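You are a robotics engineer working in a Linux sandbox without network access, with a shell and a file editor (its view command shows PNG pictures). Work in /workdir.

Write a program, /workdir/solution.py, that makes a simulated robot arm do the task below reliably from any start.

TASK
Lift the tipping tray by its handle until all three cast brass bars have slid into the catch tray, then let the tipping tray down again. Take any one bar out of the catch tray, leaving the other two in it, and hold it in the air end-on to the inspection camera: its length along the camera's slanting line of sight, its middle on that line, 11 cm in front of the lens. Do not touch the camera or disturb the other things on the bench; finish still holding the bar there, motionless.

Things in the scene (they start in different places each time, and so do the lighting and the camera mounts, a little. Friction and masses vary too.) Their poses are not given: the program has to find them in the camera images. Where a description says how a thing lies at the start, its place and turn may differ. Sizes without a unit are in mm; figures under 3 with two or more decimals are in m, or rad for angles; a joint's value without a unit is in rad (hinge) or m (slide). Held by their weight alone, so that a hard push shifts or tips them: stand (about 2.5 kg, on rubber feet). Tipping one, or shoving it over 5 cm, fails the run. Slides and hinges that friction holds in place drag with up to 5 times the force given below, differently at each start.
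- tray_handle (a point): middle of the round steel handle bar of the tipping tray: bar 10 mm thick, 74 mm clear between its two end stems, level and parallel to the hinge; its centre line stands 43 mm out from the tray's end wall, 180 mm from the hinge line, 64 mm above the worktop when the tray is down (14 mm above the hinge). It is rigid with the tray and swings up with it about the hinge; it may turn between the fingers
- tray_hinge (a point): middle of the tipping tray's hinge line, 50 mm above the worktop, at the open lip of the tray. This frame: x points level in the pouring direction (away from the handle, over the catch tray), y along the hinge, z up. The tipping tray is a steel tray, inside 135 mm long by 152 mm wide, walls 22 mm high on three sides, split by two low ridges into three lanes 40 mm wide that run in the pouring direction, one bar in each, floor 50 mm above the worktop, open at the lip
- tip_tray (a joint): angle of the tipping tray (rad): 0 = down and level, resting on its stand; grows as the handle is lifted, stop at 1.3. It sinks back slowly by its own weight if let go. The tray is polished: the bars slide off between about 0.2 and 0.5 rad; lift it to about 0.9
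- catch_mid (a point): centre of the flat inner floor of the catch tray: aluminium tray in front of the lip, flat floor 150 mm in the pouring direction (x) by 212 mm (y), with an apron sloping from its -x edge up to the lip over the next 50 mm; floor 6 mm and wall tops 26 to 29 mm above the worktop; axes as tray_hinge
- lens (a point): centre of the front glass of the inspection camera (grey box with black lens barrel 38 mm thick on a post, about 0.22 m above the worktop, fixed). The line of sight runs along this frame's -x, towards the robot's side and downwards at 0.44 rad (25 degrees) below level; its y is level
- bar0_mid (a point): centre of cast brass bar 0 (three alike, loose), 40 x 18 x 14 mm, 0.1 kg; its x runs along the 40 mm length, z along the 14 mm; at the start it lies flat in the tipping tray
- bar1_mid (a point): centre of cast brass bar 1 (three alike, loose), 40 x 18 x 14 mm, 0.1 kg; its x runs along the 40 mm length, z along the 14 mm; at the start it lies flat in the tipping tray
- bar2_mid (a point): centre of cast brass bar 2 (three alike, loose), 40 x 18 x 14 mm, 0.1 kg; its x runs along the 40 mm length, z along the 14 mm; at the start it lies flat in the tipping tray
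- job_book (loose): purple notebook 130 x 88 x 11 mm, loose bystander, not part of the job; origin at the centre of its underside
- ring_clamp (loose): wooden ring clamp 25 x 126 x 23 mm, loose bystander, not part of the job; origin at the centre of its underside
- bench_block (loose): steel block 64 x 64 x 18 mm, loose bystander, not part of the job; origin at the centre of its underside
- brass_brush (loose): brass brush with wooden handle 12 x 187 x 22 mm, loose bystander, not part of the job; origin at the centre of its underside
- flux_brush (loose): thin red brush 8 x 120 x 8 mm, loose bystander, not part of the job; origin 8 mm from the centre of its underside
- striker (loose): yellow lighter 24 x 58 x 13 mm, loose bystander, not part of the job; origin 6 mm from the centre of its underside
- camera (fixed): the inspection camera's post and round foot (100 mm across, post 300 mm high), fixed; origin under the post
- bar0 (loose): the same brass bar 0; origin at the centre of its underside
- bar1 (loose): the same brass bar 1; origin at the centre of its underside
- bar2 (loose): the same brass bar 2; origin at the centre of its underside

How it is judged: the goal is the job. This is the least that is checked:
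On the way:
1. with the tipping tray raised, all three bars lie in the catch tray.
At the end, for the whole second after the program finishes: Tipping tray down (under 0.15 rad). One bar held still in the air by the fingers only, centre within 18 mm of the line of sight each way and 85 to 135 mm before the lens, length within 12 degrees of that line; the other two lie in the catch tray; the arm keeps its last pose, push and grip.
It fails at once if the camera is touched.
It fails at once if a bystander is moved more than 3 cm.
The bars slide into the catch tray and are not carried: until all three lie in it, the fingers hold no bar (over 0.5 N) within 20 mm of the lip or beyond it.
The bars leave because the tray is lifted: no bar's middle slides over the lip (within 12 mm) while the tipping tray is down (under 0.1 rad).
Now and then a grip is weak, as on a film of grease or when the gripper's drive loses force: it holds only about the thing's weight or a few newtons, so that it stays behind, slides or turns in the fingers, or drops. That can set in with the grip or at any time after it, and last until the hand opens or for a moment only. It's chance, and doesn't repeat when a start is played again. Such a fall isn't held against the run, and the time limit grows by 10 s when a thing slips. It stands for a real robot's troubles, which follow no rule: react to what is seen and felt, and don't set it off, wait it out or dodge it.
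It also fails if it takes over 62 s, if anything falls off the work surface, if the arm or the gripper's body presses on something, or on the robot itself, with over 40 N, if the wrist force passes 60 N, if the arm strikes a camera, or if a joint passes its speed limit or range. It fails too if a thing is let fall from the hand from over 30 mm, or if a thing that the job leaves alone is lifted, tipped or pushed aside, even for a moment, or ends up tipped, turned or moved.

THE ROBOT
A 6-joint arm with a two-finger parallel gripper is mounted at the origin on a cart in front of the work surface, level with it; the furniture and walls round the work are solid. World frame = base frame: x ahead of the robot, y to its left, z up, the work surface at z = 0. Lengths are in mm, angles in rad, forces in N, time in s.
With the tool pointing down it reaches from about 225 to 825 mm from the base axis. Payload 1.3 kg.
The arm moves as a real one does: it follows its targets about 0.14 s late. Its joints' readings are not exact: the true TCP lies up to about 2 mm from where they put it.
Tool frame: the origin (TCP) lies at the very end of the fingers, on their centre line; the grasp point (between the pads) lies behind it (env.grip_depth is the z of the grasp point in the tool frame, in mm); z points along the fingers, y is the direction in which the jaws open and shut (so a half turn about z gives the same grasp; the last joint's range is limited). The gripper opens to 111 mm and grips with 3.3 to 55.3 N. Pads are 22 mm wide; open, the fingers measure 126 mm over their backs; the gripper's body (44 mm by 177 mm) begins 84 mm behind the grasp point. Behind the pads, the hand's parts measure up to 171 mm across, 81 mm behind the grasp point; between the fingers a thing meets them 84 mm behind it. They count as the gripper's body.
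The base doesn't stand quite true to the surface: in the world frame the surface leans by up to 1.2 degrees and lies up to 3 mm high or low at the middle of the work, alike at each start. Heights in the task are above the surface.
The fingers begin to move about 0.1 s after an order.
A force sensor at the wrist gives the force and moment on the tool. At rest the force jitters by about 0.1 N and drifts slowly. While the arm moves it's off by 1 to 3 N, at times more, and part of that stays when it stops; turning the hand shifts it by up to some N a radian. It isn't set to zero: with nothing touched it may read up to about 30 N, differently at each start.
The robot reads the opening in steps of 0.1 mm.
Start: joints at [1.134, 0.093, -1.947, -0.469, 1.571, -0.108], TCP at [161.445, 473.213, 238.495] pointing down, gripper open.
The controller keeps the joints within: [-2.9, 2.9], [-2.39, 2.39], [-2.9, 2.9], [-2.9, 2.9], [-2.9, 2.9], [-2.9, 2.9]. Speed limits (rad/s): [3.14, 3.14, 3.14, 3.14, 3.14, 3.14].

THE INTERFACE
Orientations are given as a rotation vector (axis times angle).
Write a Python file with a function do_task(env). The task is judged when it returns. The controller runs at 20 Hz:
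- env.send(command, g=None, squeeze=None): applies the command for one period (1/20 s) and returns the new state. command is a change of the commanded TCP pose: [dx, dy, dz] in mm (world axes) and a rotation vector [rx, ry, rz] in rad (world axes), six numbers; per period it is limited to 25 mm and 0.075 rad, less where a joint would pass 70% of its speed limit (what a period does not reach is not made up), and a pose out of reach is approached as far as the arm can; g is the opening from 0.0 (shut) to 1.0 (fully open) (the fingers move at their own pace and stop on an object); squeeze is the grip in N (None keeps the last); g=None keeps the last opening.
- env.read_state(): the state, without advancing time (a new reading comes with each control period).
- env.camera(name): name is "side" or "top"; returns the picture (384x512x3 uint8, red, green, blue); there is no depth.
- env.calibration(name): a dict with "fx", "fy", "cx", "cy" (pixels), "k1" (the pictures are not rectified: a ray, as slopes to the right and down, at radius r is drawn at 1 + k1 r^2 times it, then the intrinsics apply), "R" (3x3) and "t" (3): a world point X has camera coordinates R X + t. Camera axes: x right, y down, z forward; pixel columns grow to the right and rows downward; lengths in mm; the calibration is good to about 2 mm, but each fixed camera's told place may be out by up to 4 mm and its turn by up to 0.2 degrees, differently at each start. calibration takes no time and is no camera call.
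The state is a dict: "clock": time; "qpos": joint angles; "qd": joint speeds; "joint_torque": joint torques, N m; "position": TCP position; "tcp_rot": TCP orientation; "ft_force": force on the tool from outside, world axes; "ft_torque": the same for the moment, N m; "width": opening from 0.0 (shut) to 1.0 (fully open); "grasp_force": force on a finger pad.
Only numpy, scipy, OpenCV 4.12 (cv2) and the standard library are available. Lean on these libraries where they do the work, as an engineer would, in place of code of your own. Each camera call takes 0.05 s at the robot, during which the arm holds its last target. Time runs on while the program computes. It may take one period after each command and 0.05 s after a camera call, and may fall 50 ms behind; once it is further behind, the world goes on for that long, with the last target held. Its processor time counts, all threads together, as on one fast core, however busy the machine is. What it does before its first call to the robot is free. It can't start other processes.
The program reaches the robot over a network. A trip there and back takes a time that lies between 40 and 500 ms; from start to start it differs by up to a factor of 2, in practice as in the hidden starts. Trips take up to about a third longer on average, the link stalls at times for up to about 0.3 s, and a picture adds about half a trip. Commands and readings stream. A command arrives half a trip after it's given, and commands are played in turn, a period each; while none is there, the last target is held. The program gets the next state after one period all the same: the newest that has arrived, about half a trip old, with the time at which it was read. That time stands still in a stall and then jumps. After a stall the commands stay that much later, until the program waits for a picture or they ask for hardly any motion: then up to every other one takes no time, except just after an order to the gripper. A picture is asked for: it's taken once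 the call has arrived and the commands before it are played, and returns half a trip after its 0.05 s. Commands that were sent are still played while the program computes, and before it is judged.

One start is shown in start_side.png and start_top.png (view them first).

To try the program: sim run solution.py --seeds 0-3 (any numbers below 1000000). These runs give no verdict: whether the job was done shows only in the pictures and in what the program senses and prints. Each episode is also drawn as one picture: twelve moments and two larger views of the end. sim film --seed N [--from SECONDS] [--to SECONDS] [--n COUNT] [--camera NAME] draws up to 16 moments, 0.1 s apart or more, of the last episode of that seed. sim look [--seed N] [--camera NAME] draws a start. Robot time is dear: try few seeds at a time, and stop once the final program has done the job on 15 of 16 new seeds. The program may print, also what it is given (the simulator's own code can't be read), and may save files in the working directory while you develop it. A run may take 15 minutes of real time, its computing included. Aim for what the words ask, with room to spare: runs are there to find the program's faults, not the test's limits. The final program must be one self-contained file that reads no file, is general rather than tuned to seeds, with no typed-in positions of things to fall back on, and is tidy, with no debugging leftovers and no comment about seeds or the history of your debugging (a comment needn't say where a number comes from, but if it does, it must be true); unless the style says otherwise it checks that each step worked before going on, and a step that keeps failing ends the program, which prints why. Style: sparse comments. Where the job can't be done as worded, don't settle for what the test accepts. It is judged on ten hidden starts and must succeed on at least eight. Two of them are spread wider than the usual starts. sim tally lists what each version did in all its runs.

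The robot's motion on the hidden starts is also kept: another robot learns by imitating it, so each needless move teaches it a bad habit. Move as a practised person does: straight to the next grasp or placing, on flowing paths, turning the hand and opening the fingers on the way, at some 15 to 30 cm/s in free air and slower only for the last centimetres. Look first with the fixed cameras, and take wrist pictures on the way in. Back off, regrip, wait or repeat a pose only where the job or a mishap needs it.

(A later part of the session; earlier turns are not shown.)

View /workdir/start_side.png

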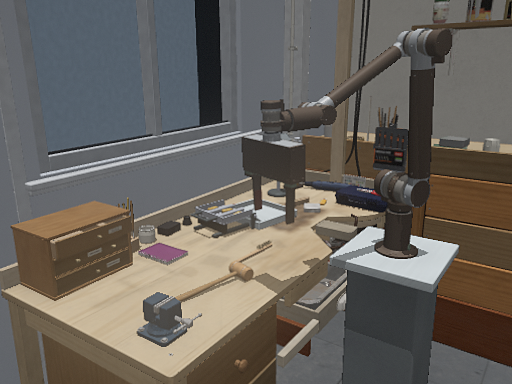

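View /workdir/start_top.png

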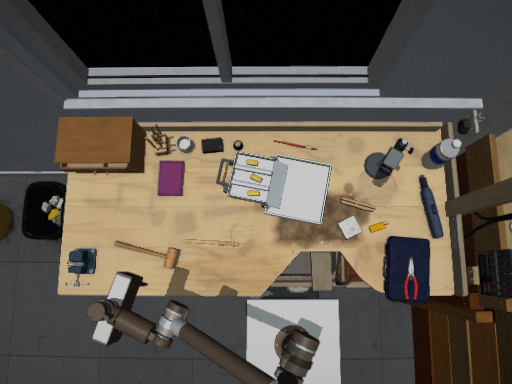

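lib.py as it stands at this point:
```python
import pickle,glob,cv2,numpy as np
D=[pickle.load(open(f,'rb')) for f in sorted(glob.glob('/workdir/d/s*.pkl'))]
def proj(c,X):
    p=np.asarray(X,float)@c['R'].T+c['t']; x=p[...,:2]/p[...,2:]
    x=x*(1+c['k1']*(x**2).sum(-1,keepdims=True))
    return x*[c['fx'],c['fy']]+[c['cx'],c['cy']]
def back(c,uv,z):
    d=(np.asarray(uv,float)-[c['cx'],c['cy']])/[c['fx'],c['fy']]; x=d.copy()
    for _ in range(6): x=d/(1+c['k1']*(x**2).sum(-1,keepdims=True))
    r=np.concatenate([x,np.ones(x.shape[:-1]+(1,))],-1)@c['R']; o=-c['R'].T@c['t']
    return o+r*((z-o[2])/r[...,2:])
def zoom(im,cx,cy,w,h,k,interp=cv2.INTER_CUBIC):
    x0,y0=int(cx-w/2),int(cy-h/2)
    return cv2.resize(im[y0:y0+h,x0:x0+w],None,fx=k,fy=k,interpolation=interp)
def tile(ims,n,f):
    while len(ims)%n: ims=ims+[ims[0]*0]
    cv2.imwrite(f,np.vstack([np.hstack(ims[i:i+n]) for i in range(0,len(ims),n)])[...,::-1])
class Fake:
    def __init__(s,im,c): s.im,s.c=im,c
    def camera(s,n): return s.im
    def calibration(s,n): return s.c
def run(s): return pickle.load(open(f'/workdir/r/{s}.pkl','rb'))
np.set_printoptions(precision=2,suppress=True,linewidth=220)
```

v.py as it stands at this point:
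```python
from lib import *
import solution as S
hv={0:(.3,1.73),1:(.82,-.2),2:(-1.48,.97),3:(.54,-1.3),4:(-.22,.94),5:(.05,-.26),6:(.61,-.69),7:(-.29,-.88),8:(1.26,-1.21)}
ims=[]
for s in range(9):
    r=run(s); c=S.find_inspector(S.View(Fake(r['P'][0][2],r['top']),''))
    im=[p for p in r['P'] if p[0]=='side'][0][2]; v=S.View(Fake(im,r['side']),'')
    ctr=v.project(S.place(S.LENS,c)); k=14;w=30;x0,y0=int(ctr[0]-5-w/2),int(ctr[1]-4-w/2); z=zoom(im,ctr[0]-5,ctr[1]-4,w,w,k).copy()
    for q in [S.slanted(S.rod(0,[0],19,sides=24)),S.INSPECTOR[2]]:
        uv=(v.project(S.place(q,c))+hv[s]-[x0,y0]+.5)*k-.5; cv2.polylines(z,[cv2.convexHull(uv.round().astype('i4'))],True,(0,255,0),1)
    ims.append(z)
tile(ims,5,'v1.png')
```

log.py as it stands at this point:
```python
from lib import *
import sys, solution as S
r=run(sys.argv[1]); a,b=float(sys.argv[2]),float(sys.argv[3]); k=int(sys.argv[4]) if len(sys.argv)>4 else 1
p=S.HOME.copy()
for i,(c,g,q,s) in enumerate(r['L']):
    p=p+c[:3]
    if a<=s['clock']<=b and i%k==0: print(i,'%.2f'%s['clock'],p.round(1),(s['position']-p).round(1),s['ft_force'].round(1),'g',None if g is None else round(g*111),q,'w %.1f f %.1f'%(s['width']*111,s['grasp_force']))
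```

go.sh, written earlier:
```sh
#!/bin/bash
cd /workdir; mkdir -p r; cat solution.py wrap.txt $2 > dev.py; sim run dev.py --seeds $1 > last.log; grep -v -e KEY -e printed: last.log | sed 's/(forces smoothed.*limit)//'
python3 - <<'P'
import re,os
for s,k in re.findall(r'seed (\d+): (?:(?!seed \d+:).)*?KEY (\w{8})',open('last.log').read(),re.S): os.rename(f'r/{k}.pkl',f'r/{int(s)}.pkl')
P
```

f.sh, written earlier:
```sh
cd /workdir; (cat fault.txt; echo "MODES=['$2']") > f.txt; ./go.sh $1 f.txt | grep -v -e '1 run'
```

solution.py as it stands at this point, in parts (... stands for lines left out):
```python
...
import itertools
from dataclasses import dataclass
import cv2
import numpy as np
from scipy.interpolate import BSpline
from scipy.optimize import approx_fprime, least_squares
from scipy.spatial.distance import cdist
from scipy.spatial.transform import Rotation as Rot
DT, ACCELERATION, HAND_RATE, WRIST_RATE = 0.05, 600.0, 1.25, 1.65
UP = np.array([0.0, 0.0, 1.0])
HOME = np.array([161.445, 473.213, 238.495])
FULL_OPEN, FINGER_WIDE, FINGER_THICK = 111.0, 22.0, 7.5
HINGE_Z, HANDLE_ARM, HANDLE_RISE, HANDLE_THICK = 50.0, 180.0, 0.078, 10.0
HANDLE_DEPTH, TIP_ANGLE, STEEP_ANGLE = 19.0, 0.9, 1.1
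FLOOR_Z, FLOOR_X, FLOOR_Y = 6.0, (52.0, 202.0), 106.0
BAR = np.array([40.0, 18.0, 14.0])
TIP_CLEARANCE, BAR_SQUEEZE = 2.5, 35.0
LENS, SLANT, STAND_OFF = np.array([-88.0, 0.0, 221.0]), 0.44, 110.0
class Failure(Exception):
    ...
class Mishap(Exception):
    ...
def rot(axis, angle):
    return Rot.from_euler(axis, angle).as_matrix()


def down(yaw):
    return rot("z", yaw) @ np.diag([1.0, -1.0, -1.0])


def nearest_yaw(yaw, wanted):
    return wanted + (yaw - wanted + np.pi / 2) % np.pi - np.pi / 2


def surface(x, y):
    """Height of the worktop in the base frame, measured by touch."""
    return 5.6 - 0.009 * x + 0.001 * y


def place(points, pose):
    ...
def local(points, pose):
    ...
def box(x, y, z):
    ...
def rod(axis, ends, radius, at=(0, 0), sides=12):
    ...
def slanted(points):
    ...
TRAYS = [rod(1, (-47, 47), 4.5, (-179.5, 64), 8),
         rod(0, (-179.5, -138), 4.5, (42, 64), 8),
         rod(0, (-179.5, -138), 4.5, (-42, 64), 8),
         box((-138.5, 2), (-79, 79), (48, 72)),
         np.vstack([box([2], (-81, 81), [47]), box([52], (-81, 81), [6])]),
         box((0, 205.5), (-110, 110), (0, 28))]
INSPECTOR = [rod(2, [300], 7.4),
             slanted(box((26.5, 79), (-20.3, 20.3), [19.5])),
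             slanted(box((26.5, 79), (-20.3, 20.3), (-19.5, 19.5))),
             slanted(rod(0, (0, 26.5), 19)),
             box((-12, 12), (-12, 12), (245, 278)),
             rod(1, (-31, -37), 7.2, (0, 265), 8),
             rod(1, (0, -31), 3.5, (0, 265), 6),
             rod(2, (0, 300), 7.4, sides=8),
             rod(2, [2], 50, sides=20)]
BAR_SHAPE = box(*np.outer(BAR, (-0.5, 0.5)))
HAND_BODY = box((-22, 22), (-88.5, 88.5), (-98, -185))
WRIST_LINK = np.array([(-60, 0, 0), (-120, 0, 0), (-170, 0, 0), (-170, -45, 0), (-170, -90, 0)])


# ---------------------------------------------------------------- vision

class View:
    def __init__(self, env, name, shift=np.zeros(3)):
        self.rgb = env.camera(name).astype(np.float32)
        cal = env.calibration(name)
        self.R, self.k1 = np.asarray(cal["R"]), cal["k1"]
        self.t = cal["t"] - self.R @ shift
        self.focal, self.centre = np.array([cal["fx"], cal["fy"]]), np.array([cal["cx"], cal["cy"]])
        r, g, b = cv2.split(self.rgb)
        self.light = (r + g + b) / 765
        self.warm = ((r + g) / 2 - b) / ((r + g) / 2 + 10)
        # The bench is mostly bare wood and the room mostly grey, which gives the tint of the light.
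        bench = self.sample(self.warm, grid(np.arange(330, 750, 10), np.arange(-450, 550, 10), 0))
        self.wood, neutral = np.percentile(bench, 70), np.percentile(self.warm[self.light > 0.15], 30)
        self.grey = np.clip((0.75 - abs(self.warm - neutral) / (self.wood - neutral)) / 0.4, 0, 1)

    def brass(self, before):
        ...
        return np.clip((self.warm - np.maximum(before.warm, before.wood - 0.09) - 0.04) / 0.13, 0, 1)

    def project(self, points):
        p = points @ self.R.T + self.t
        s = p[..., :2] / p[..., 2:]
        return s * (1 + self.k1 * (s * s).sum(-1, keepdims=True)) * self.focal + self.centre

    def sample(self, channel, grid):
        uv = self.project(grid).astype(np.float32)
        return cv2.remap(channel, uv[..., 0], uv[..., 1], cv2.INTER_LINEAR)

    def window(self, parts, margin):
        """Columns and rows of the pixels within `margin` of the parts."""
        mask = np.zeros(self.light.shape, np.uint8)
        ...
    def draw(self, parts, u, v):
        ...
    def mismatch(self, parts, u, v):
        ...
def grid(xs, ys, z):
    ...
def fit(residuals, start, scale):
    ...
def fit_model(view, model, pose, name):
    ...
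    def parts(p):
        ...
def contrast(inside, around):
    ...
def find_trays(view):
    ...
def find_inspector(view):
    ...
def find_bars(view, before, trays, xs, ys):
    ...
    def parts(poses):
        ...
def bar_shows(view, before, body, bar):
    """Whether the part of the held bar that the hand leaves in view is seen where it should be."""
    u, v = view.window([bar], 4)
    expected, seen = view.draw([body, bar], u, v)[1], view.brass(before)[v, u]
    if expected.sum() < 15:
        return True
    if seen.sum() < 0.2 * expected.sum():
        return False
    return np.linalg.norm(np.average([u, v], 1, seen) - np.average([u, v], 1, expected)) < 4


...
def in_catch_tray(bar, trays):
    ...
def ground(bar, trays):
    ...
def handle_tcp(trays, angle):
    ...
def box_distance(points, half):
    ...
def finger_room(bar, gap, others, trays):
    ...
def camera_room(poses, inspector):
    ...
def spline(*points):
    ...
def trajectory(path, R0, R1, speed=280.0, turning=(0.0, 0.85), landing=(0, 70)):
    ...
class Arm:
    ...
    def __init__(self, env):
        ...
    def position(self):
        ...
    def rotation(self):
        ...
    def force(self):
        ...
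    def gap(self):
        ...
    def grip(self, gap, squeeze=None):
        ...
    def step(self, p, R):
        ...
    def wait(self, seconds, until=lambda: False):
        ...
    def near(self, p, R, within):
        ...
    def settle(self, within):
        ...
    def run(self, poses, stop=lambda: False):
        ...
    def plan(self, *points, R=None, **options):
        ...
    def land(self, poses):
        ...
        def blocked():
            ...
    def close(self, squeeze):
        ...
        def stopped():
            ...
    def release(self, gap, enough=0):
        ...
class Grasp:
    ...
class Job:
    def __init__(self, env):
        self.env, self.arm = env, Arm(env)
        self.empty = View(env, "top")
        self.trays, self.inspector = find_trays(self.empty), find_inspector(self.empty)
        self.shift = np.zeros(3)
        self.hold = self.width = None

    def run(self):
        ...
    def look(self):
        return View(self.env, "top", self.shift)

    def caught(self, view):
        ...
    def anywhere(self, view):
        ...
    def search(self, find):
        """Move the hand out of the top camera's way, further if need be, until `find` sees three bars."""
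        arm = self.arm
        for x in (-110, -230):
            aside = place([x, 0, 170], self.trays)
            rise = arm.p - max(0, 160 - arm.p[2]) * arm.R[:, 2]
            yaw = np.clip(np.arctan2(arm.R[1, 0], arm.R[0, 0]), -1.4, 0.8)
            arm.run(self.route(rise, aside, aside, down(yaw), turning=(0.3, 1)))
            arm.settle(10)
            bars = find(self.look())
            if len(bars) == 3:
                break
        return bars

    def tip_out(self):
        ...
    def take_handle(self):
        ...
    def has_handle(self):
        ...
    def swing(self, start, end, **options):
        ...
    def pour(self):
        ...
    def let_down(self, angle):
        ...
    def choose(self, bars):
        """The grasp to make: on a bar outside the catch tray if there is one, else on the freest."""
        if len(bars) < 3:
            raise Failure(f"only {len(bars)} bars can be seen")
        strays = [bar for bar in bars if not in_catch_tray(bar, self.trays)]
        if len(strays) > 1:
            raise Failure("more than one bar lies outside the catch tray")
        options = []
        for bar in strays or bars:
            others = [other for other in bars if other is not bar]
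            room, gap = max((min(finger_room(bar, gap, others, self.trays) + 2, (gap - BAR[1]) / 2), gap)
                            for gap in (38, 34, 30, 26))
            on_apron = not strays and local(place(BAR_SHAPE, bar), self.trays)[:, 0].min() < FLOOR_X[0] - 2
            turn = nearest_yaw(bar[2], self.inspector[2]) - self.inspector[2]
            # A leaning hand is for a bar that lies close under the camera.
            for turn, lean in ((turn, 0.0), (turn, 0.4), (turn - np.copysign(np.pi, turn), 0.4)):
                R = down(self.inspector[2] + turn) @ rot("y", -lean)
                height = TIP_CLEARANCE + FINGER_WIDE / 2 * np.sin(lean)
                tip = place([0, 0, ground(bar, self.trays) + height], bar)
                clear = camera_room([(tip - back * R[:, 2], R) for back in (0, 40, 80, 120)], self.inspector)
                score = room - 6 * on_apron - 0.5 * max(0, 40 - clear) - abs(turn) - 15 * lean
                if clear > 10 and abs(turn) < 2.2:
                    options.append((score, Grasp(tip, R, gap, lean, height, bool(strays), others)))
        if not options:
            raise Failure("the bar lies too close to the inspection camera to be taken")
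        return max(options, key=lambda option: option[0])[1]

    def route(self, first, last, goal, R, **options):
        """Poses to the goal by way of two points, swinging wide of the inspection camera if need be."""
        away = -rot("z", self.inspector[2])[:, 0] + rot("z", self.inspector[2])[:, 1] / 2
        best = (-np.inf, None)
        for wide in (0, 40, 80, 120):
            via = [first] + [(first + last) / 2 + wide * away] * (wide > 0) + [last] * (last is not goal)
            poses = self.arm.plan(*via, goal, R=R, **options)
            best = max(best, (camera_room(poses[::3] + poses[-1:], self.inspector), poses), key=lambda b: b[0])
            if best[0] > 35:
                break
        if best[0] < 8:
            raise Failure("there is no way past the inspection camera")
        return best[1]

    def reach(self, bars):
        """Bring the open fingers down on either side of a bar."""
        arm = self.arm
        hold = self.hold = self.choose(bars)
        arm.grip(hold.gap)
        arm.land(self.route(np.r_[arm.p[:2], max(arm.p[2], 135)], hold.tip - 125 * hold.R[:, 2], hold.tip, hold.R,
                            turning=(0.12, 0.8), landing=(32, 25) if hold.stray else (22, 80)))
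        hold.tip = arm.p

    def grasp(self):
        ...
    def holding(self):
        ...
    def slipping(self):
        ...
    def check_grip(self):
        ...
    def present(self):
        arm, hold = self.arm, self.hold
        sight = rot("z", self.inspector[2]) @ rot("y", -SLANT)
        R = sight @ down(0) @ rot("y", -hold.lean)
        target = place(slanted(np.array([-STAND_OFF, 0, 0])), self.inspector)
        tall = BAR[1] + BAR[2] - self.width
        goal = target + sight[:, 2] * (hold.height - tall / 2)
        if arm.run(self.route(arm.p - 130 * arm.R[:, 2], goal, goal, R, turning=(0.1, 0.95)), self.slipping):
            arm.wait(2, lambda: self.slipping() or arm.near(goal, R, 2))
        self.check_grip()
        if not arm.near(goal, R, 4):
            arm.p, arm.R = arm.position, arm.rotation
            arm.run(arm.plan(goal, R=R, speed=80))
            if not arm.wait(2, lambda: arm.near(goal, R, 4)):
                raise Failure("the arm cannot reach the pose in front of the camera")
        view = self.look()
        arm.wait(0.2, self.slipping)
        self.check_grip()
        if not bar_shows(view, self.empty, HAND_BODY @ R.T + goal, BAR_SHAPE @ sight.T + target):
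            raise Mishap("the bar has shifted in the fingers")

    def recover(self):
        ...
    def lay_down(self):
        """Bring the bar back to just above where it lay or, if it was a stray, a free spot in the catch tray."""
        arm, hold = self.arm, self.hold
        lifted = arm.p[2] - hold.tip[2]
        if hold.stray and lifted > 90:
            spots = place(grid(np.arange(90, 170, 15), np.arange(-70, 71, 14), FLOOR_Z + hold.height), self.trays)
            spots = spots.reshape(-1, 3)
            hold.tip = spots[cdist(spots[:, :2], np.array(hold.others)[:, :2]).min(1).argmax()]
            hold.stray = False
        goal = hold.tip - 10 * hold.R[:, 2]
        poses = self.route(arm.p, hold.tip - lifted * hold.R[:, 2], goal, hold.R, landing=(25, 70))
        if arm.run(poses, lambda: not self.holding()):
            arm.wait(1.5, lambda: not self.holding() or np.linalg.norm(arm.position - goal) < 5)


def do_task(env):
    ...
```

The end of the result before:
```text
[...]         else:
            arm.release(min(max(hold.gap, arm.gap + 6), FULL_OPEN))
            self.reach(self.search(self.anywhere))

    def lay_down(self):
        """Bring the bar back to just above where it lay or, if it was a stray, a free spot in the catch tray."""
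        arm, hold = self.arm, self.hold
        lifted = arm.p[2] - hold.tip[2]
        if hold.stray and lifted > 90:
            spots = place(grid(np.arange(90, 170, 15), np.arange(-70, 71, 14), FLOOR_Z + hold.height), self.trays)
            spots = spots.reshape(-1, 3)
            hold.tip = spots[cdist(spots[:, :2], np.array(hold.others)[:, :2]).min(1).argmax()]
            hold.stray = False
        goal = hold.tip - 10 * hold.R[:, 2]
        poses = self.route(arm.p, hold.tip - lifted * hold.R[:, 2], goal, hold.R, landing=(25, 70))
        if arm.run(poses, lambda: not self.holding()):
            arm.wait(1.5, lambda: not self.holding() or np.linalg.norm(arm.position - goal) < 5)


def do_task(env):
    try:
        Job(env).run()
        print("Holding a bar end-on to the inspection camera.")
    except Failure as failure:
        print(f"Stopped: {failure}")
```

```bash
cd /workdir; python3 - <<'E'
s=open('solution.py').read()
def rep(a,b):
    global s
    assert s.count(a)==1,a
    s=s.replace(a,b)
def between(a,b,new):
    global s
    i=s.index(a); j=s.index(b,i); s=s[:i]+new+s[j:]
rep('''    def __init__(self, env, name, shift=np.zeros(3)):
        self.rgb = env.camera(name).astype(np.float32)
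        cal = env.calibration(name)
''','''    """A picture from the top camera, whose told place is corrected by `shift`."""

    def __init__(self, env, shift):
        r, g, b = cv2.split(env.camera("top").astype(np.float32))
        cal = env.calibration("top")
''')
rep("        r, g, b = cv2.split(self.rgb)\n","")
rep('''        self.empty = View(env, "top")
        self.trays, self.inspector = find_trays(self.empty), find_inspector(self.empty)
        self.shift = np.zeros(3)
''','''        self.shift = np.zeros(3)
        self.empty = self.look()
        self.trays, self.inspector = find_trays(self.empty), find_inspector(self.empty)
''')
rep('View(self.env, "top", self.shift)','View(self.env, self.shift)')
rep('''    def sample(self, channel, grid):
        uv = self.project(grid)''','''    def sample(self, channel, cells):
        uv = self.project(cells)''')
rep("for gap in (38, 34, 30, 26))","for gap in ((34, 30, 26) if strays else (44, 38, 32, 26)))")
rep('''            turn = nearest_yaw(bar[2], self.inspector[2]) - self.inspector[2]
''','''            least = (bar[2] - self.inspector[2] + np.pi / 2) % np.pi - np.pi / 2
''')
rep("((turn, 0.0), (turn, 0.4), (turn - np.copysign(np.pi, turn), 0.4))","((least, 0.0), (least, 0.4), (least - np.copysign(np.pi, least), 0.4))")
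between("def nearest_yaw","def surface","")
between("    def route(","            best = max(",'''    def route(self, points, R, **options):
        """Poses along the points, swinging wide of the inspection camera after the first if need be."""
        away = rot("z", self.inspector[2]) @ [-1, 0.5, 0]
        best = (-np.inf, None)
        for wide in (0, 40, 80, 120):
            detour = [(points[0] + points[1]) / 2 + wide * away] if wide else []
            poses = self.arm.plan(points[0], *detour, *points[1:], R=R, **options)
''')
rep("self.route(rise, aside, aside, down(yaw)","self.route([rise, aside], down(yaw)")
between("        arm.land(self.route(np.r_","        hold.tip = arm.p",'''        points = [np.r_[arm.p[:2], max(arm.p[2], 135)], hold.tip - 125 * hold.R[:, 2], hold.tip]
        arm.land(self.route(points, hold.R, turning=(0.12, 0.8), landing=(32, 25) if hold.stray else (22, 80)))
''')
rep("self.route(arm.p - 130 * arm.R[:, 2], goal, goal, R,","self.route([arm.p - 130 * arm.R[:, 2], goal], R,")
rep("self.route(arm.p, hold.tip - lifted * hold.R[:, 2], goal, hold.R,","self.route([arm.p, hold.tip - lifted * hold.R[:, 2], goal], hold.R,")
open('solution.py','w').write(s)
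import pickle,numpy as np
for k in (24,27,36):
    L=pickle.load(open(f'r/{k}.pkl','rb'))['L']; print([round(float(np.linalg.norm(L[i][3]['position']-L[i-1][3]['position'])*20),1) for i in range(-8,0)])
E
sim run solution.py --seeds 100-107 | sed 's/(forces smoothed.*limit)//' | grep -v printed:
```

```text
[33.1, 33.9, 15.1, 10.9, 18.0, 2.7, 4.0, 2.8]
[28.3, 22.7, 11.6, 8.0, 23.6, 2.6, 1.8, 1.2]
[12.1, 6.2, 5.4, 5.1, 10.5, 8.0, 4.8, 4.1]
seed 100: ran (14.57 s, 0.17 s of it while the program computed)
  peaks : {'wrist_N': 11.47, 'joint_speed': 0.49}
    Holding a bar end-on to the inspection camera.
seed 101: ran (13.66 s, 0.17 s of it while the program computed)
  peaks : {'wrist_N': 8.56, 'joint_speed': 0.5}
    Holding a bar end-on to the inspection camera.
seed 102: ran (13.76 s, 0.17 s of it while the program computed)
  peaks : {'wrist_N': 9.02, 'joint_speed': 0.55}
    Holding a bar end-on to the inspection camera.
seed 103: ran (14.55 s, 0.16 s of it while the program computed)
  peaks : {'wrist_N': 9.24, 'joint_speed': 0.52}
    Holding a bar end-on to the inspection camera.
seed 104: ran (13.97 s, 0.17 s of it while the program computed)
  peaks : {'wrist_N': 8.17, 'joint_speed': 0.57}
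    Holding a bar end-on to the inspection camera.
seed 105: ran (14.23 s, 0.17 s of it while the program computed)
  peaks : {'wrist_N': 10.31, 'joint_speed': 0.55}
    Holding a bar end-on to the inspection camera.
seed 106: ran (14.33 s, 0.17 s of it while the program computed)
  peaks : {'wrist_N': 9.45, 'joint_speed': 0.55}
    Holding a bar end-on to the inspection camera.
seed 107: ran (13.83 s, 0.17 s of it while the program computed)
  peaks : {'wrist_N': 8.74, 'joint_speed': 0.53}
    Holding a bar end-on to the inspection camera.
seed 100 drawn, picture: /workdir/pics/film_62_100.png
seed 101 drawn, picture: /workdir/pics/film_62_101.png
seed 102 drawn, picture: /workdir/pics/film_62_102.png
seed 103 drawn, picture: /workdir/pics/film_62_103.png
seed 104 drawn, picture: /workdir/pics/film_62_104.png
seed 105 drawn, picture: /workdir/pics/film_62_105.png
seed 106 drawn, picture: /workdir/pics/film_62_106.png
seed 107 drawn, picture: /workdir/pics/film_62_107.png
8 run
```

```bash
cd /workdir; python3 - <<'E'
s=open('solution.py').read()
a='''        arm.wait(0.2, self.slipping)
        self.check_grip()
'''
assert s.count(a)==1
s=s.replace(a,'''        arm.wait(0.2, self.slipping)
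        arm.wait(0.8, lambda: self.slipping() or arm.near(goal, R, 0.3))
        self.check_grip()
''')
open('solution.py','w').write(s)
E
cat > ends.py <<'E'
import cv2,glob,sys,numpy as np,os
from lib import tile
ims=[]
for s in range(int(sys.argv[1]),int(sys.argv[2])+1):
    im=cv2.imread(max(glob.glob(f'pics/film_*_{s}.png'),key=os.path.getmtime))[...,::-1]
    a=cv2.resize(im[800:1000,170:510],None,fx=1.6,fy=1.6,interpolation=cv2.INTER_CUBIC); b=cv2.resize(im[800:1000,790:1050],None,fx=1.6,fy=1.6,interpolation=cv2.INTER_CUBIC)
    z=np.hstack([a,b]).copy(); cv2.putText(z,str(s),(4,20),0,.7,(255,255,0),2); ims.append(z)
tile(ims,2,sys.argv[3])
E
sim run solution.py --seeds 200-207 | sed 's/(forces smoothed.*limit)//' | grep -v -e printed: -e drawn; python3 ends.py 200 207 v1.png
```

View /workdir/v1.png

```text
seed 200: ran (14.22 s, 0.17 s of it while the program computed)
  peaks : {'wrist_N': 7.83, 'joint_speed': 0.53}
    Holding a bar end-on to the inspection camera.
seed 201: ran (14.99 s, 0.17 s of it while the program computed)
  peaks : {'wrist_N': 7.89, 'joint_speed': 0.58}
    Holding a bar end-on to the inspection camera.
seed 202: ran (13.76 s, 0.17 s of it while the program computed)
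  peaks : {'wrist_N': 8.4, 'joint_speed': 0.55}
    Holding a bar end-on to the inspection camera.
seed 203: ran (13.65 s, 0.16 s of it while the program computed)
  peaks : {'wrist_N': 10.52, 'joint_speed': 0.55}
    Holding a bar end-on to the inspection camera.
seed 204: ran (14.54 s, 0.17 s of it while the program computed)
  peaks : {'wrist_N': 9.96, 'joint_speed': 0.54}
    Holding a bar end-on to the inspection camera.
seed 205: ran (14.75 s, 0.17 s of it while the program computed)
  peaks : {'wrist_N': 9.1, 'joint_speed': 0.52}
    Holding a bar end-on to the inspection camera.
seed 206: ran (14.46 s, 0.17 s of it while the program computed)
  peaks : {'wrist_N': 8.71, 'joint_speed': 0.53}
    Holding a bar end-on to the inspection camera.
seed 207: ran (13.53 s, 0.17 s of it while the program computed)
  peaks : {'wrist_N': 8.38, 'joint_speed': 0.53}
    Holding a bar end-on to the inspection camera.
8 run
```

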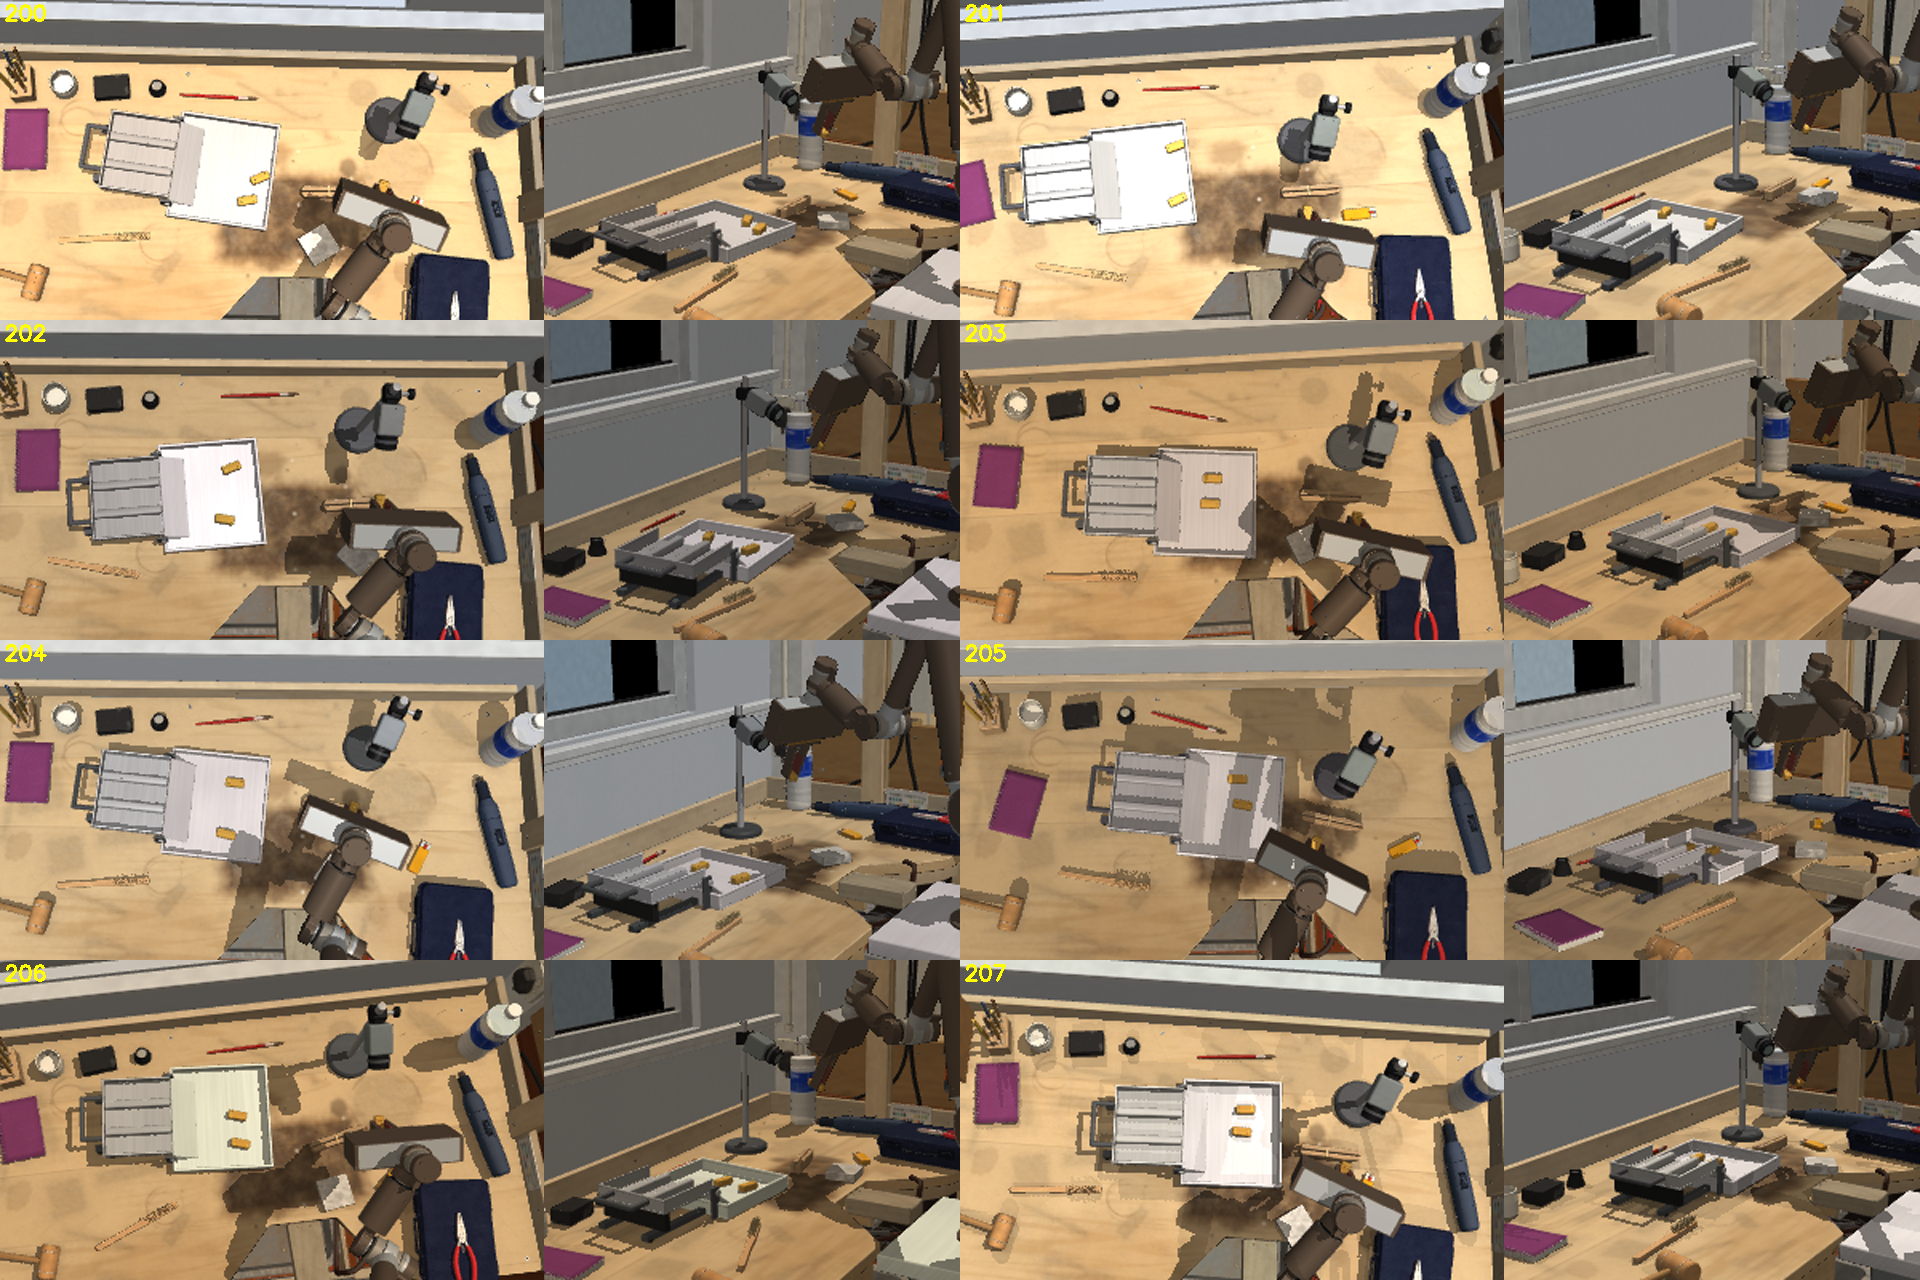

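```bash
cd /workdir; python3 - <<'E'
s=open('solution.py').read()
def rep(a,b):
    global s
    assert s.count(a)==1,a
    s=s.replace(a,b)
rep('''    """Whether the part of the held bar that the hand leaves in view is seen where it should be."""
    u, v = view.window([bar], 4)
    expected, seen = view.draw([body, bar], u, v)[1], view.brass(before)[v, u]
''','''    """Whether the held bar is seen where it should be, so far as the hand and a yellow background allow."""
    u, v = view.window([bar], 4)
    plain = before.warm[v, u] < before.wood + 0.06
    expected, seen = plain * view.draw([body, bar], u, v)[1], plain * view.brass(before)[v, u]
''')
rep('''            raise Mishap("the bar has shifted in the fingers")
''','''            if self.shifted:
                raise Failure("a bar is held before the lens, but again it does not show where it should")
            self.shifted = True
            raise Mishap("the bar has shifted in the fingers")
''')
rep("        self.hold = self.width = None\n","        self.hold, self.width, self.shifted = None, None, False\n")
open('solution.py','w').write(s)
E
cat > nos.txt <<'E'
_b=bar_shows; _n=[]
def bar_shows(*a):
    _n.append(1); print('shows',_b(*a)); return len(_n)>1 and _b(*a)
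E
./go.sh 207 nos.txt | grep -v drawn; sh f.sh 38 drop | grep -v drawn; sh f.sh 39 weaklow | grep -v drawn
```

```text
seed 207: ran (22.62 s, 0.24 s of it while the program computed)
  peaks : {'wrist_N': 8.5, 'joint_speed': 0.53}
    shows True
    the bar has shifted in the fingers; taking a bar again
    shows True
    Holding a bar end-on to the inspection camera.
1 run
seed 38: ran (25.54 s, 0.68 s of it while the program computed)
  peaks : {'wrist_N': 8.45, 'joint_speed': 0.54}
    MODE drop
    FAULT at 11.725 [ 486. -197.  142.]
    the grip went weak; taking a bar again
    the fingers shut to 24.2 mm, not across one bar; taking a bar again
    Stopped: there is no way past the inspection camera
seed 39: ran (19.18 s, 0.16 s of it while the program computed)
  peaks : {'wrist_N': 8.11, 'joint_speed': 0.54}
    MODE weaklow
    FAULT at 9.85 [419.  58.  14.]
    the grip went weak; taking a bar again
    the grip went weak; taking a bar again
    Holding a bar end-on to the inspection camera.
```

```bash
cd /workdir; cat > v.py <<'E'
from lib import *
import solution as S
r=run(38); V=[S.View(Fake(p[2],r['top']),np.zeros(3)) for p in r['P']]
t=S.find_trays(V[0]); c=S.find_inspector(V[0]); print(t,c)
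for v in V[2:]: print(np.array(S.find_bars(v,V[0],t,(0,640),(-320,320))))
tile([zoom(p[2],320,180,130,110,5) for p in r['P'][1:]],3,'v1.png')
E
python3 v.py; python3 log.py 38 16 26 4;  python3 log.py 39 9.7 14.5 2 | cut -c1-120; sim tally | tail -4
```

View /workdir/v1.png

```text
[500.62  23.72  -1.52] [ 592.38 -344.95   -0.27]
[[ 454.68 -121.2    -1.63]
 [ 505.2  -113.35   -1.28]
 [ 410.36 -434.18   -1.11]]
[[ 454.71 -121.21   -1.63]
 [ 505.18 -113.35   -1.28]
 [ 413.48 -439.38   -1.11]]
304 16.19 [411.1  15.6 158.6] [35.2 48.1  4.7] [9.5 2.5 1.8] g 34 35.0 w 34.0 f 0.0
308 16.39 [388.9 -35.3 153.9] [26.4 53.3  5. ] [9.1 2.5 0.1] g 34 35.0 w 34.0 f 0.0
312 16.59 [376.9 -89.6 149.7] [15.6 57.2  4.8] [ 8.7  3.7 -1.1] g 34 35.0 w 34.0 f 0.0
316 16.79 [ 373.2 -145.1  145.8] [ 6.7 58.6  6.1] [ 8.   2.6 -0.9] g 34 35.0 w 34.0 f 0.0
320 16.99 [ 375.6 -200.8  142.3] [-4.2 60.2  3.5] [8.1 5.3 0.8] g 34 35.0 w 34.0 f 0.0
324 17.05 [ 382.6 -256.   139.1] [-11.   99.3   6. ] [9.  4.5 1.9] g 34 35.0 w 34.0 f 0.0
328 17.39 [ 391.1 -310.7  131.9] [-16.3  97.4   9.7] [ 8.6  4.  -0.8] g 34 35.0 w 34.0 f 0.0
332 17.59 [ 399.2 -363.3  115.3] [-17.  120.1  25. ] [10.1  2.2  1.7] g 34 35.0 w 34.0 f 0.0
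336 17.79 [ 406.1 -407.8   83.4] [-14.6 111.3  51.3] [ 7.5  5.1 -0.5] g 34 35.0 w 34.0 f 0.0
340 17.99 [ 409.3 -428.5   48.7] [-10.4  79.1  71. ] [ 9.4  1.6 -0.3] g 34 35.0 w 34.0 f 0.0
344 18.19 [ 410.  -433.    32.5] [-5.2 35.1 59.4] [10.4  1.5  1.1] g 34 35.0 w 34.0 f 0.0
348 18.38 [ 410.2 -433.8   27.5] [-5.5  7.4 29.7] [8.8 1.1 0.2] g 34 35.0 w 34.0 f 0.0
352 18.58 [ 410.3 -434.6   22.6] [-4.7 -0.  12.9] [8.  2.3 0.3] g 34 35.0 w 34.0 f 0.0
356 18.79 [ 410.3 -435.1   17.7] [-1.   0.4 11.4] [8.  3.4 1. ] g 34 35.0 w 34.0 f 0.0
360 18.98 [ 410.4 -435.4   12.7] [-0.9  0.2 11.5] [8.8 3.6 0.7] g 34 35.0 w 34.0 f 0.0
364 19.19 [ 410.4 -435.6    7.7] [-0.8 -0.1 11.2] [ 8.5  2.9 -0.4] g 34 35.0 w 34.0 f 0.0
368 19.39 [ 410.4 -435.7    5.2] [-0.5 -0.4  8.7] [ 8.6  3.5 -0.5] g 34 35.0 w 34.0 f 0.0
372 19.59 [ 410.4 -435.7    4. ] [-0.  -0.4  5.2] [ 8.   2.8 -0. ] g 34 35.0 w 34.0 f 0.0
376 19.78 [ 410.4 -435.7    4. ] [ 0.3 -0.6  2.4] [9.  2.5 0.5] g 0 35.0 w 34.0 f 0.0
380 19.99 [ 410.4 -435.7    4. ] [ 0.5 -0.6  0.7] [8.7 3.5 0.2] g 0 35.0 w 34.0 f 0.0
384 20.19 [ 410.4 -435.7    4. ] [ 0.3 -0.8  0.6] [8.6 3.3 0.5] g 0 35.0 w 24.2 f 33.3
388 20.39 [ 410.4 -435.7    4. ] [ 0.3 -0.8  0.6] [8.7 3.4 0.5] g 34 35.0 w 24.2 f 33.3
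392 20.59 [ 410.4 -435.7    4. ] [ 0.4 -0.7  0.6] [8.6 3.4 0.1] g 34 35.0 w 30.8 f 0.0
396 20.79 [ 410.4 -435.4   15.8] [  0.6  -0.9 -11.3] [8.7 3.4 0.1] g 34 35.0 w 34.0 f 0.0
400 20.99 [ 409.7 -430.7   51. ] [  1.2  -5.5 -46.6] [9.2 3.1 0.3] g 34 35.0 w 34.0 f 0.0
404 21.19 [ 406.3 -408.9  100.1] [  2.4 -24.5 -80.1] [ 8.5  4.6 -0.1] g 34 35.0 w 34.0 f 0.0
408 21.38 [ 399.9 -367.8  136.4] [  7.9 -59.4 -76.2] [8.1 2.2 1.5] g 34 35.0 w 34.0 f 0.0
412 21.59 [ 391.9 -316.4  155.5] [ 12.4 -83.6 -46. ] [7.2 5.  0.7] g 34 35.0 w 34.0 f 0.0
416 21.79 [ 383.5 -261.9  162.4] [ 14.5 -93.6 -20.8] [7.8 2.1 0.8] g 34 35.0 w 34.0 f 0.0
420 21.99 [ 377.2 -206.7  163.4] [ 12.9 -96.3  -5.8] [9.  2.6 0.8] g 34 35.0 w 34.0 f 0.0
424 22.19 [ 378.1 -151.1  164.4] [  3.1 -96.5  -2.3] [ 9.1  2.4 -1.2] g 34 35.0 w 34.0 f 0.0
428 22.39 [386.3 -96.1 165.5] [ -9.4 -96.   -2.2] [ 5.7  1.9 -0.1] g 34 35.0 w 34.0 f 0.0
432 22.59 [401.1 -42.5 166.7] [-20.7 -94.6  -1.7] [ 9.8  2.5 -0.3] g 34 35.0 w 34.0 f 0.0
436 22.79 [421.7   9.1 167.9] [-30.8 -92.   -1.6] [ 9.5  3.7 -1.1] g 34 35.0 w 34.0 f 0.0
440 22.99 [447.1  58.6 169.1] [-43.7 -87.   -2.4] [ 8.7  3.  -0. ] g 34 35.0 w 34.0 f 0.0
444 23.18 [474.1 102.3 170.3] [-49.9 -82.   -1.9] [ 7.6  3.6 -1.7] g 34 35.0 w 34.0 f 0.0
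448 23.39 [490.8 126.5 171. ] [-39.5 -55.6  -1.1] [9.2 4.6 0.2] g 34 35.0 w 34.0 f 0.0
452 23.59 [494.9 132.1 171.1] [-20.7 -16.4  -0.1] [6.9 5.6 2.1] g 34 35.0 w 34.0 f 0.0
184 9.70 [417.1  57.5  10.4] [4.2 0.3 9.4] [-9.   7.4 -3.2] g 44 10 w 44.0 f 0.0
186 9.80 [417.1  57.5  10.4] [2.7 0.2 4.4] [-9.3  7.6 -3.7] g 44 10 w 44.0 f 0.0
188 9.90 [417.1  57.5  10.4] [1.8 0.2 2.3] [-9.3  7.8 -4.1] g 0 6 w 44.0 f 0.0
190 10.00 [417.1  57.5  10.4] [1.1 0.1 1.2] [-9.1  7.8 -4. ] g 0 6 w 44.0 f 0.0
192 10.10 [417.1  57.5  10.4] [0.6 0.  0.7] [-8.8  7.4 -3.7] g 0 6 w 38.6 f 0.0
194 10.20 [417.1  57.5  10.4] [ 0.4 -0.   0.3] [-9.5  7.5 -3.6] g 0 6 w 24.2 f 0.0
196 10.30 [417.1  57.5  10.4] [ 0.2 -0.2  0.2] [-9.   7.7 -3.2] g 0 6 w 18.0 f 6.0
198 10.40 [417.1  57.5  10.4] [ 0.3 -0.2  0.2] [-9.6  7.6 -2.8] g 0 6 w 18.0 f 6.0
200 10.49 [417.1  57.5  10.4] [ 0.3 -0.2  0.2] [-9.6  7.8 -2.4] g 0 6 w 18.0 f 6.0
202 10.60 [417.1  57.5  10.4] [ 0.3 -0.2  0.2] [-9.4  7.7 -2.4] g 44 35.0 w 17.7 f 34.9
204 10.70 [417.1  57.5  10.4] [ 0.3 -0.1  0.2] [-8.6  7.6 -3.4] g 44 35.0 w 18.3 f 0.1
206 10.80 [417.1  57.5  10.4] [-0.1 -0.1 -0.1] [-9.1  7.8 -3.5] g 44 35.0 w 29.9 f 0.0
208 10.90 [417.1  57.5  10.4] [-0.3 -0.1 -0.2] [-8.7  7.7 -3.9] g 44 35.0 w 41.7 f 0.0
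210 11.00 [417.1  57.5  10.4] [-0.3 -0.  -0.2] [-8.7  8.  -4.1] g 0 35.0 w 43.7 f 0.0
212 11.10 [417.1  57.5  10.4] [-0.3 -0.  -0.2] [-9.3  7.7 -4. ] g 0 35.0 w 43.9 f 0.0
214 11.20 [417.1  57.5  10.4] [-0.3 -0.  -0.2] [-9.1  7.7 -3.8] g 0 35.0 w 38.6 f 0.0
216 11.30 [417.1  57.5  10.4] [-0.3 -0.  -0.2] [-8.8  7.9 -3.8] g 0 35.0 w 24.2 f 0.0
218 11.40 [417.1  57.5  10.4] [-0.2 -0.  -0.2] [-9.2  7.5 -4. ] g 0 35.0 w 17.7 f 35.0
220 11.48 [417.2  57.5  13.4] [-0.2 -0.  -3.2] [-9.1  7.6 -3.9] g 0 35.0 w 17.7 f 35.0
222 11.60 [417.2  57.1  22.3] [ -0.3   0.4 -12.1] [-9.1  8.  -3.6] g 0 35.0 w 17.7 f 35.0
224 11.69 [417.6  55.3  37. ] [ -2.7   2.  -26.6] [-8.4  7.8 -4.9] g 0 35.0 w 17.7 f 35.0
226 11.80 [418.8  50.2  57. ] [ -5.6   7.3 -39. ] [-10.1   8.   -5.4] g 0 35.0 w 17.7 f 35.0
228 11.89 [421.2  39.1  80.8] [ -9.6  18.2 -51.4] [-11.    8.6  -5.4] g 0 35.0 w 17.7 f 35.0
230 12.00 [424.5  24.2 100.6] [-11.   29.1 -50.6] [-9.1  8.7 -5.1] g 0 35.0 w 17.7 f 35.0
232 12.10 [427.9   9.4 114.7] [-11.3  35.7 -42.5] [-8.8  7.8 -3.8] g 0 35.0 w 17.7 f 35.0
234 12.20 [431.2  -5.7 125.8] [-10.8  38.  -33.8] [-10.2   7.2  -2.7] g 0 35.0 w 17.7 f 35.0
236 12.30 [434.7 -21.4 135. ] [ -8.6  39.6 -26.8] [-9.7  8.8 -2.6] g 0 35.0 w 17.7 f 35.0
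238 12.40 [437.5 -33.8 141.1] [ -7.3  36.9 -20.9] [-9.9  8.6 -3.9] g 0 35.0 w 18.0 f 6.0
240 12.49 [436.9 -31.1 141.1] [ -3.5  20.  -12.5] [-10.6   9.1  -4.4] g 0 35.0 w 17.6 f 35.0
242 12.60 [435.  -22.8 141.1] [ 0.6 -2.9 -6.2] [-7.5  8.5 -4.3] g 0 35.0 w 17.6 f 35.0
244 12.70 [431.9  -8.9 141.1] [  3.6 -18.8  -4.1] [-8.8  7.9 -4.5] g 0 35.0 w 17.6 f 35.0
246 12.80 [427.6  10.5 141.1] [  7.5 -32.9  -1.6] [-8.1  7.7 -4.6] g 0 35.0 w 17.6 f 35.0
248 12.87 [423.2  30.2 134.9] [  8.4 -45.1   3.6] [-8.1  6.7 -4. ] g 0 35.0 w 17.6 f 35.0
250 13.00 [420.5  42.2 119.7] [  3.7 -33.5  16.2] [-9.6  7.5 -6. ] g 0 35.0 w 17.6 f 35.0
252 13.10 [418.9  49.4 100.5] [  2.4 -22.   32.7] [-9.1  8.6 -3.2] g 0 35.0 w 17.6 f 35.0
254 13.20 [417.9  54.   78.1] [  1.3 -14.3  47.1] [-10.    7.5  -4.1] g 0 35.0 w 17.6 f 35.0
256 13.30 [417.5  56.   60.1] [-0.7 -7.1 48.8] [-7.5  6.4 -2.9] g 0 35.0 w 17.6 f 35.0
258 13.40 [417.3  56.8  47.6] [-2.7 -0.8 40.4] [-8.2  7.4 -5.7] g 0 35.0 w 17.6 f 35.0
260 13.48 [417.2  57.2  40.1] [-0.6  2.  33.6] [-9.7  6.8 -3.6] g 0 35.0 w 17.6 f 35.0
262 13.53 [417.2  57.4  33.3] [ 0.3  2.9 33.9] [-8.1  6.6 -5.2] g 0 35.0 w 17.6 f 35.0
264 13.53 [417.2  57.5  26.4] [ 0.3  2.8 40.7] [-8.1  6.6 -5.2] g 0 35.0 w 17.6 f 35.0
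266 13.79 [417.1  57.5  21.7] [-0.1  4.4 21.5] [-9.9  7.3 -5. ] g 0 35.0 w 17.6 f 35.0
268 13.89 [417.1  57.5  20.4] [ 0.7  3.  21.2] [-9.5  7.5 -3.8] g 0 35.0 w 17.6 f 35.0
270 14.00 [417.1  57.5  20.4] [ 0.5  1.7 15.3] [-9.3  8.1 -5.2] g 0 35.0 w 17.6 f 35.0
272 14.10 [417.1  57.5  20.4] [0.2 0.9 8.4] [-8.8  7.5 -5.3] g 0 35.0 w 17.6 f 35.0
274 14.20 [417.1  57.5  20.4] [-0.2  0.4  2.9] [-9.4  7.  -5.1] g 0 35.0 w 17.6 f 35.0
276 14.28 [417.1  57.5  18.2] [-0.2  0.1  3. ] [-9.2  6.9 -5.1] g 44 35.0 w 17.6 f 35.0
278 14.40 [417.1  57.5  12.6] [ 0.2 -0.   7.9] [-9.   7.6 -5.2] g 44 35.0 w 17.6 f 35.0
280 14.50 [417.1  57.5  10.4] [ 1.  -0.   8.7] [-9.3  7.7 -3. ] g 44 35.0 w 27.3 f 0.0
version 23, dev.py: 1 runs, on seeds 207; peak wrist force 8 N, highest fall 15 mm, largest shift of a thing to be left alone 0 mm
version 24, dev.py: 1 runs, on seeds 38; peak wrist force 8 N, highest fall 108 mm, largest shift of a thing to be left alone 113 mm
version 25, dev.py: 1 runs, on seeds 39; peak wrist force 8 N, highest fall 11 mm, largest shift of a thing to be left alone 0 mm
The program as it stands hasn't run.
```

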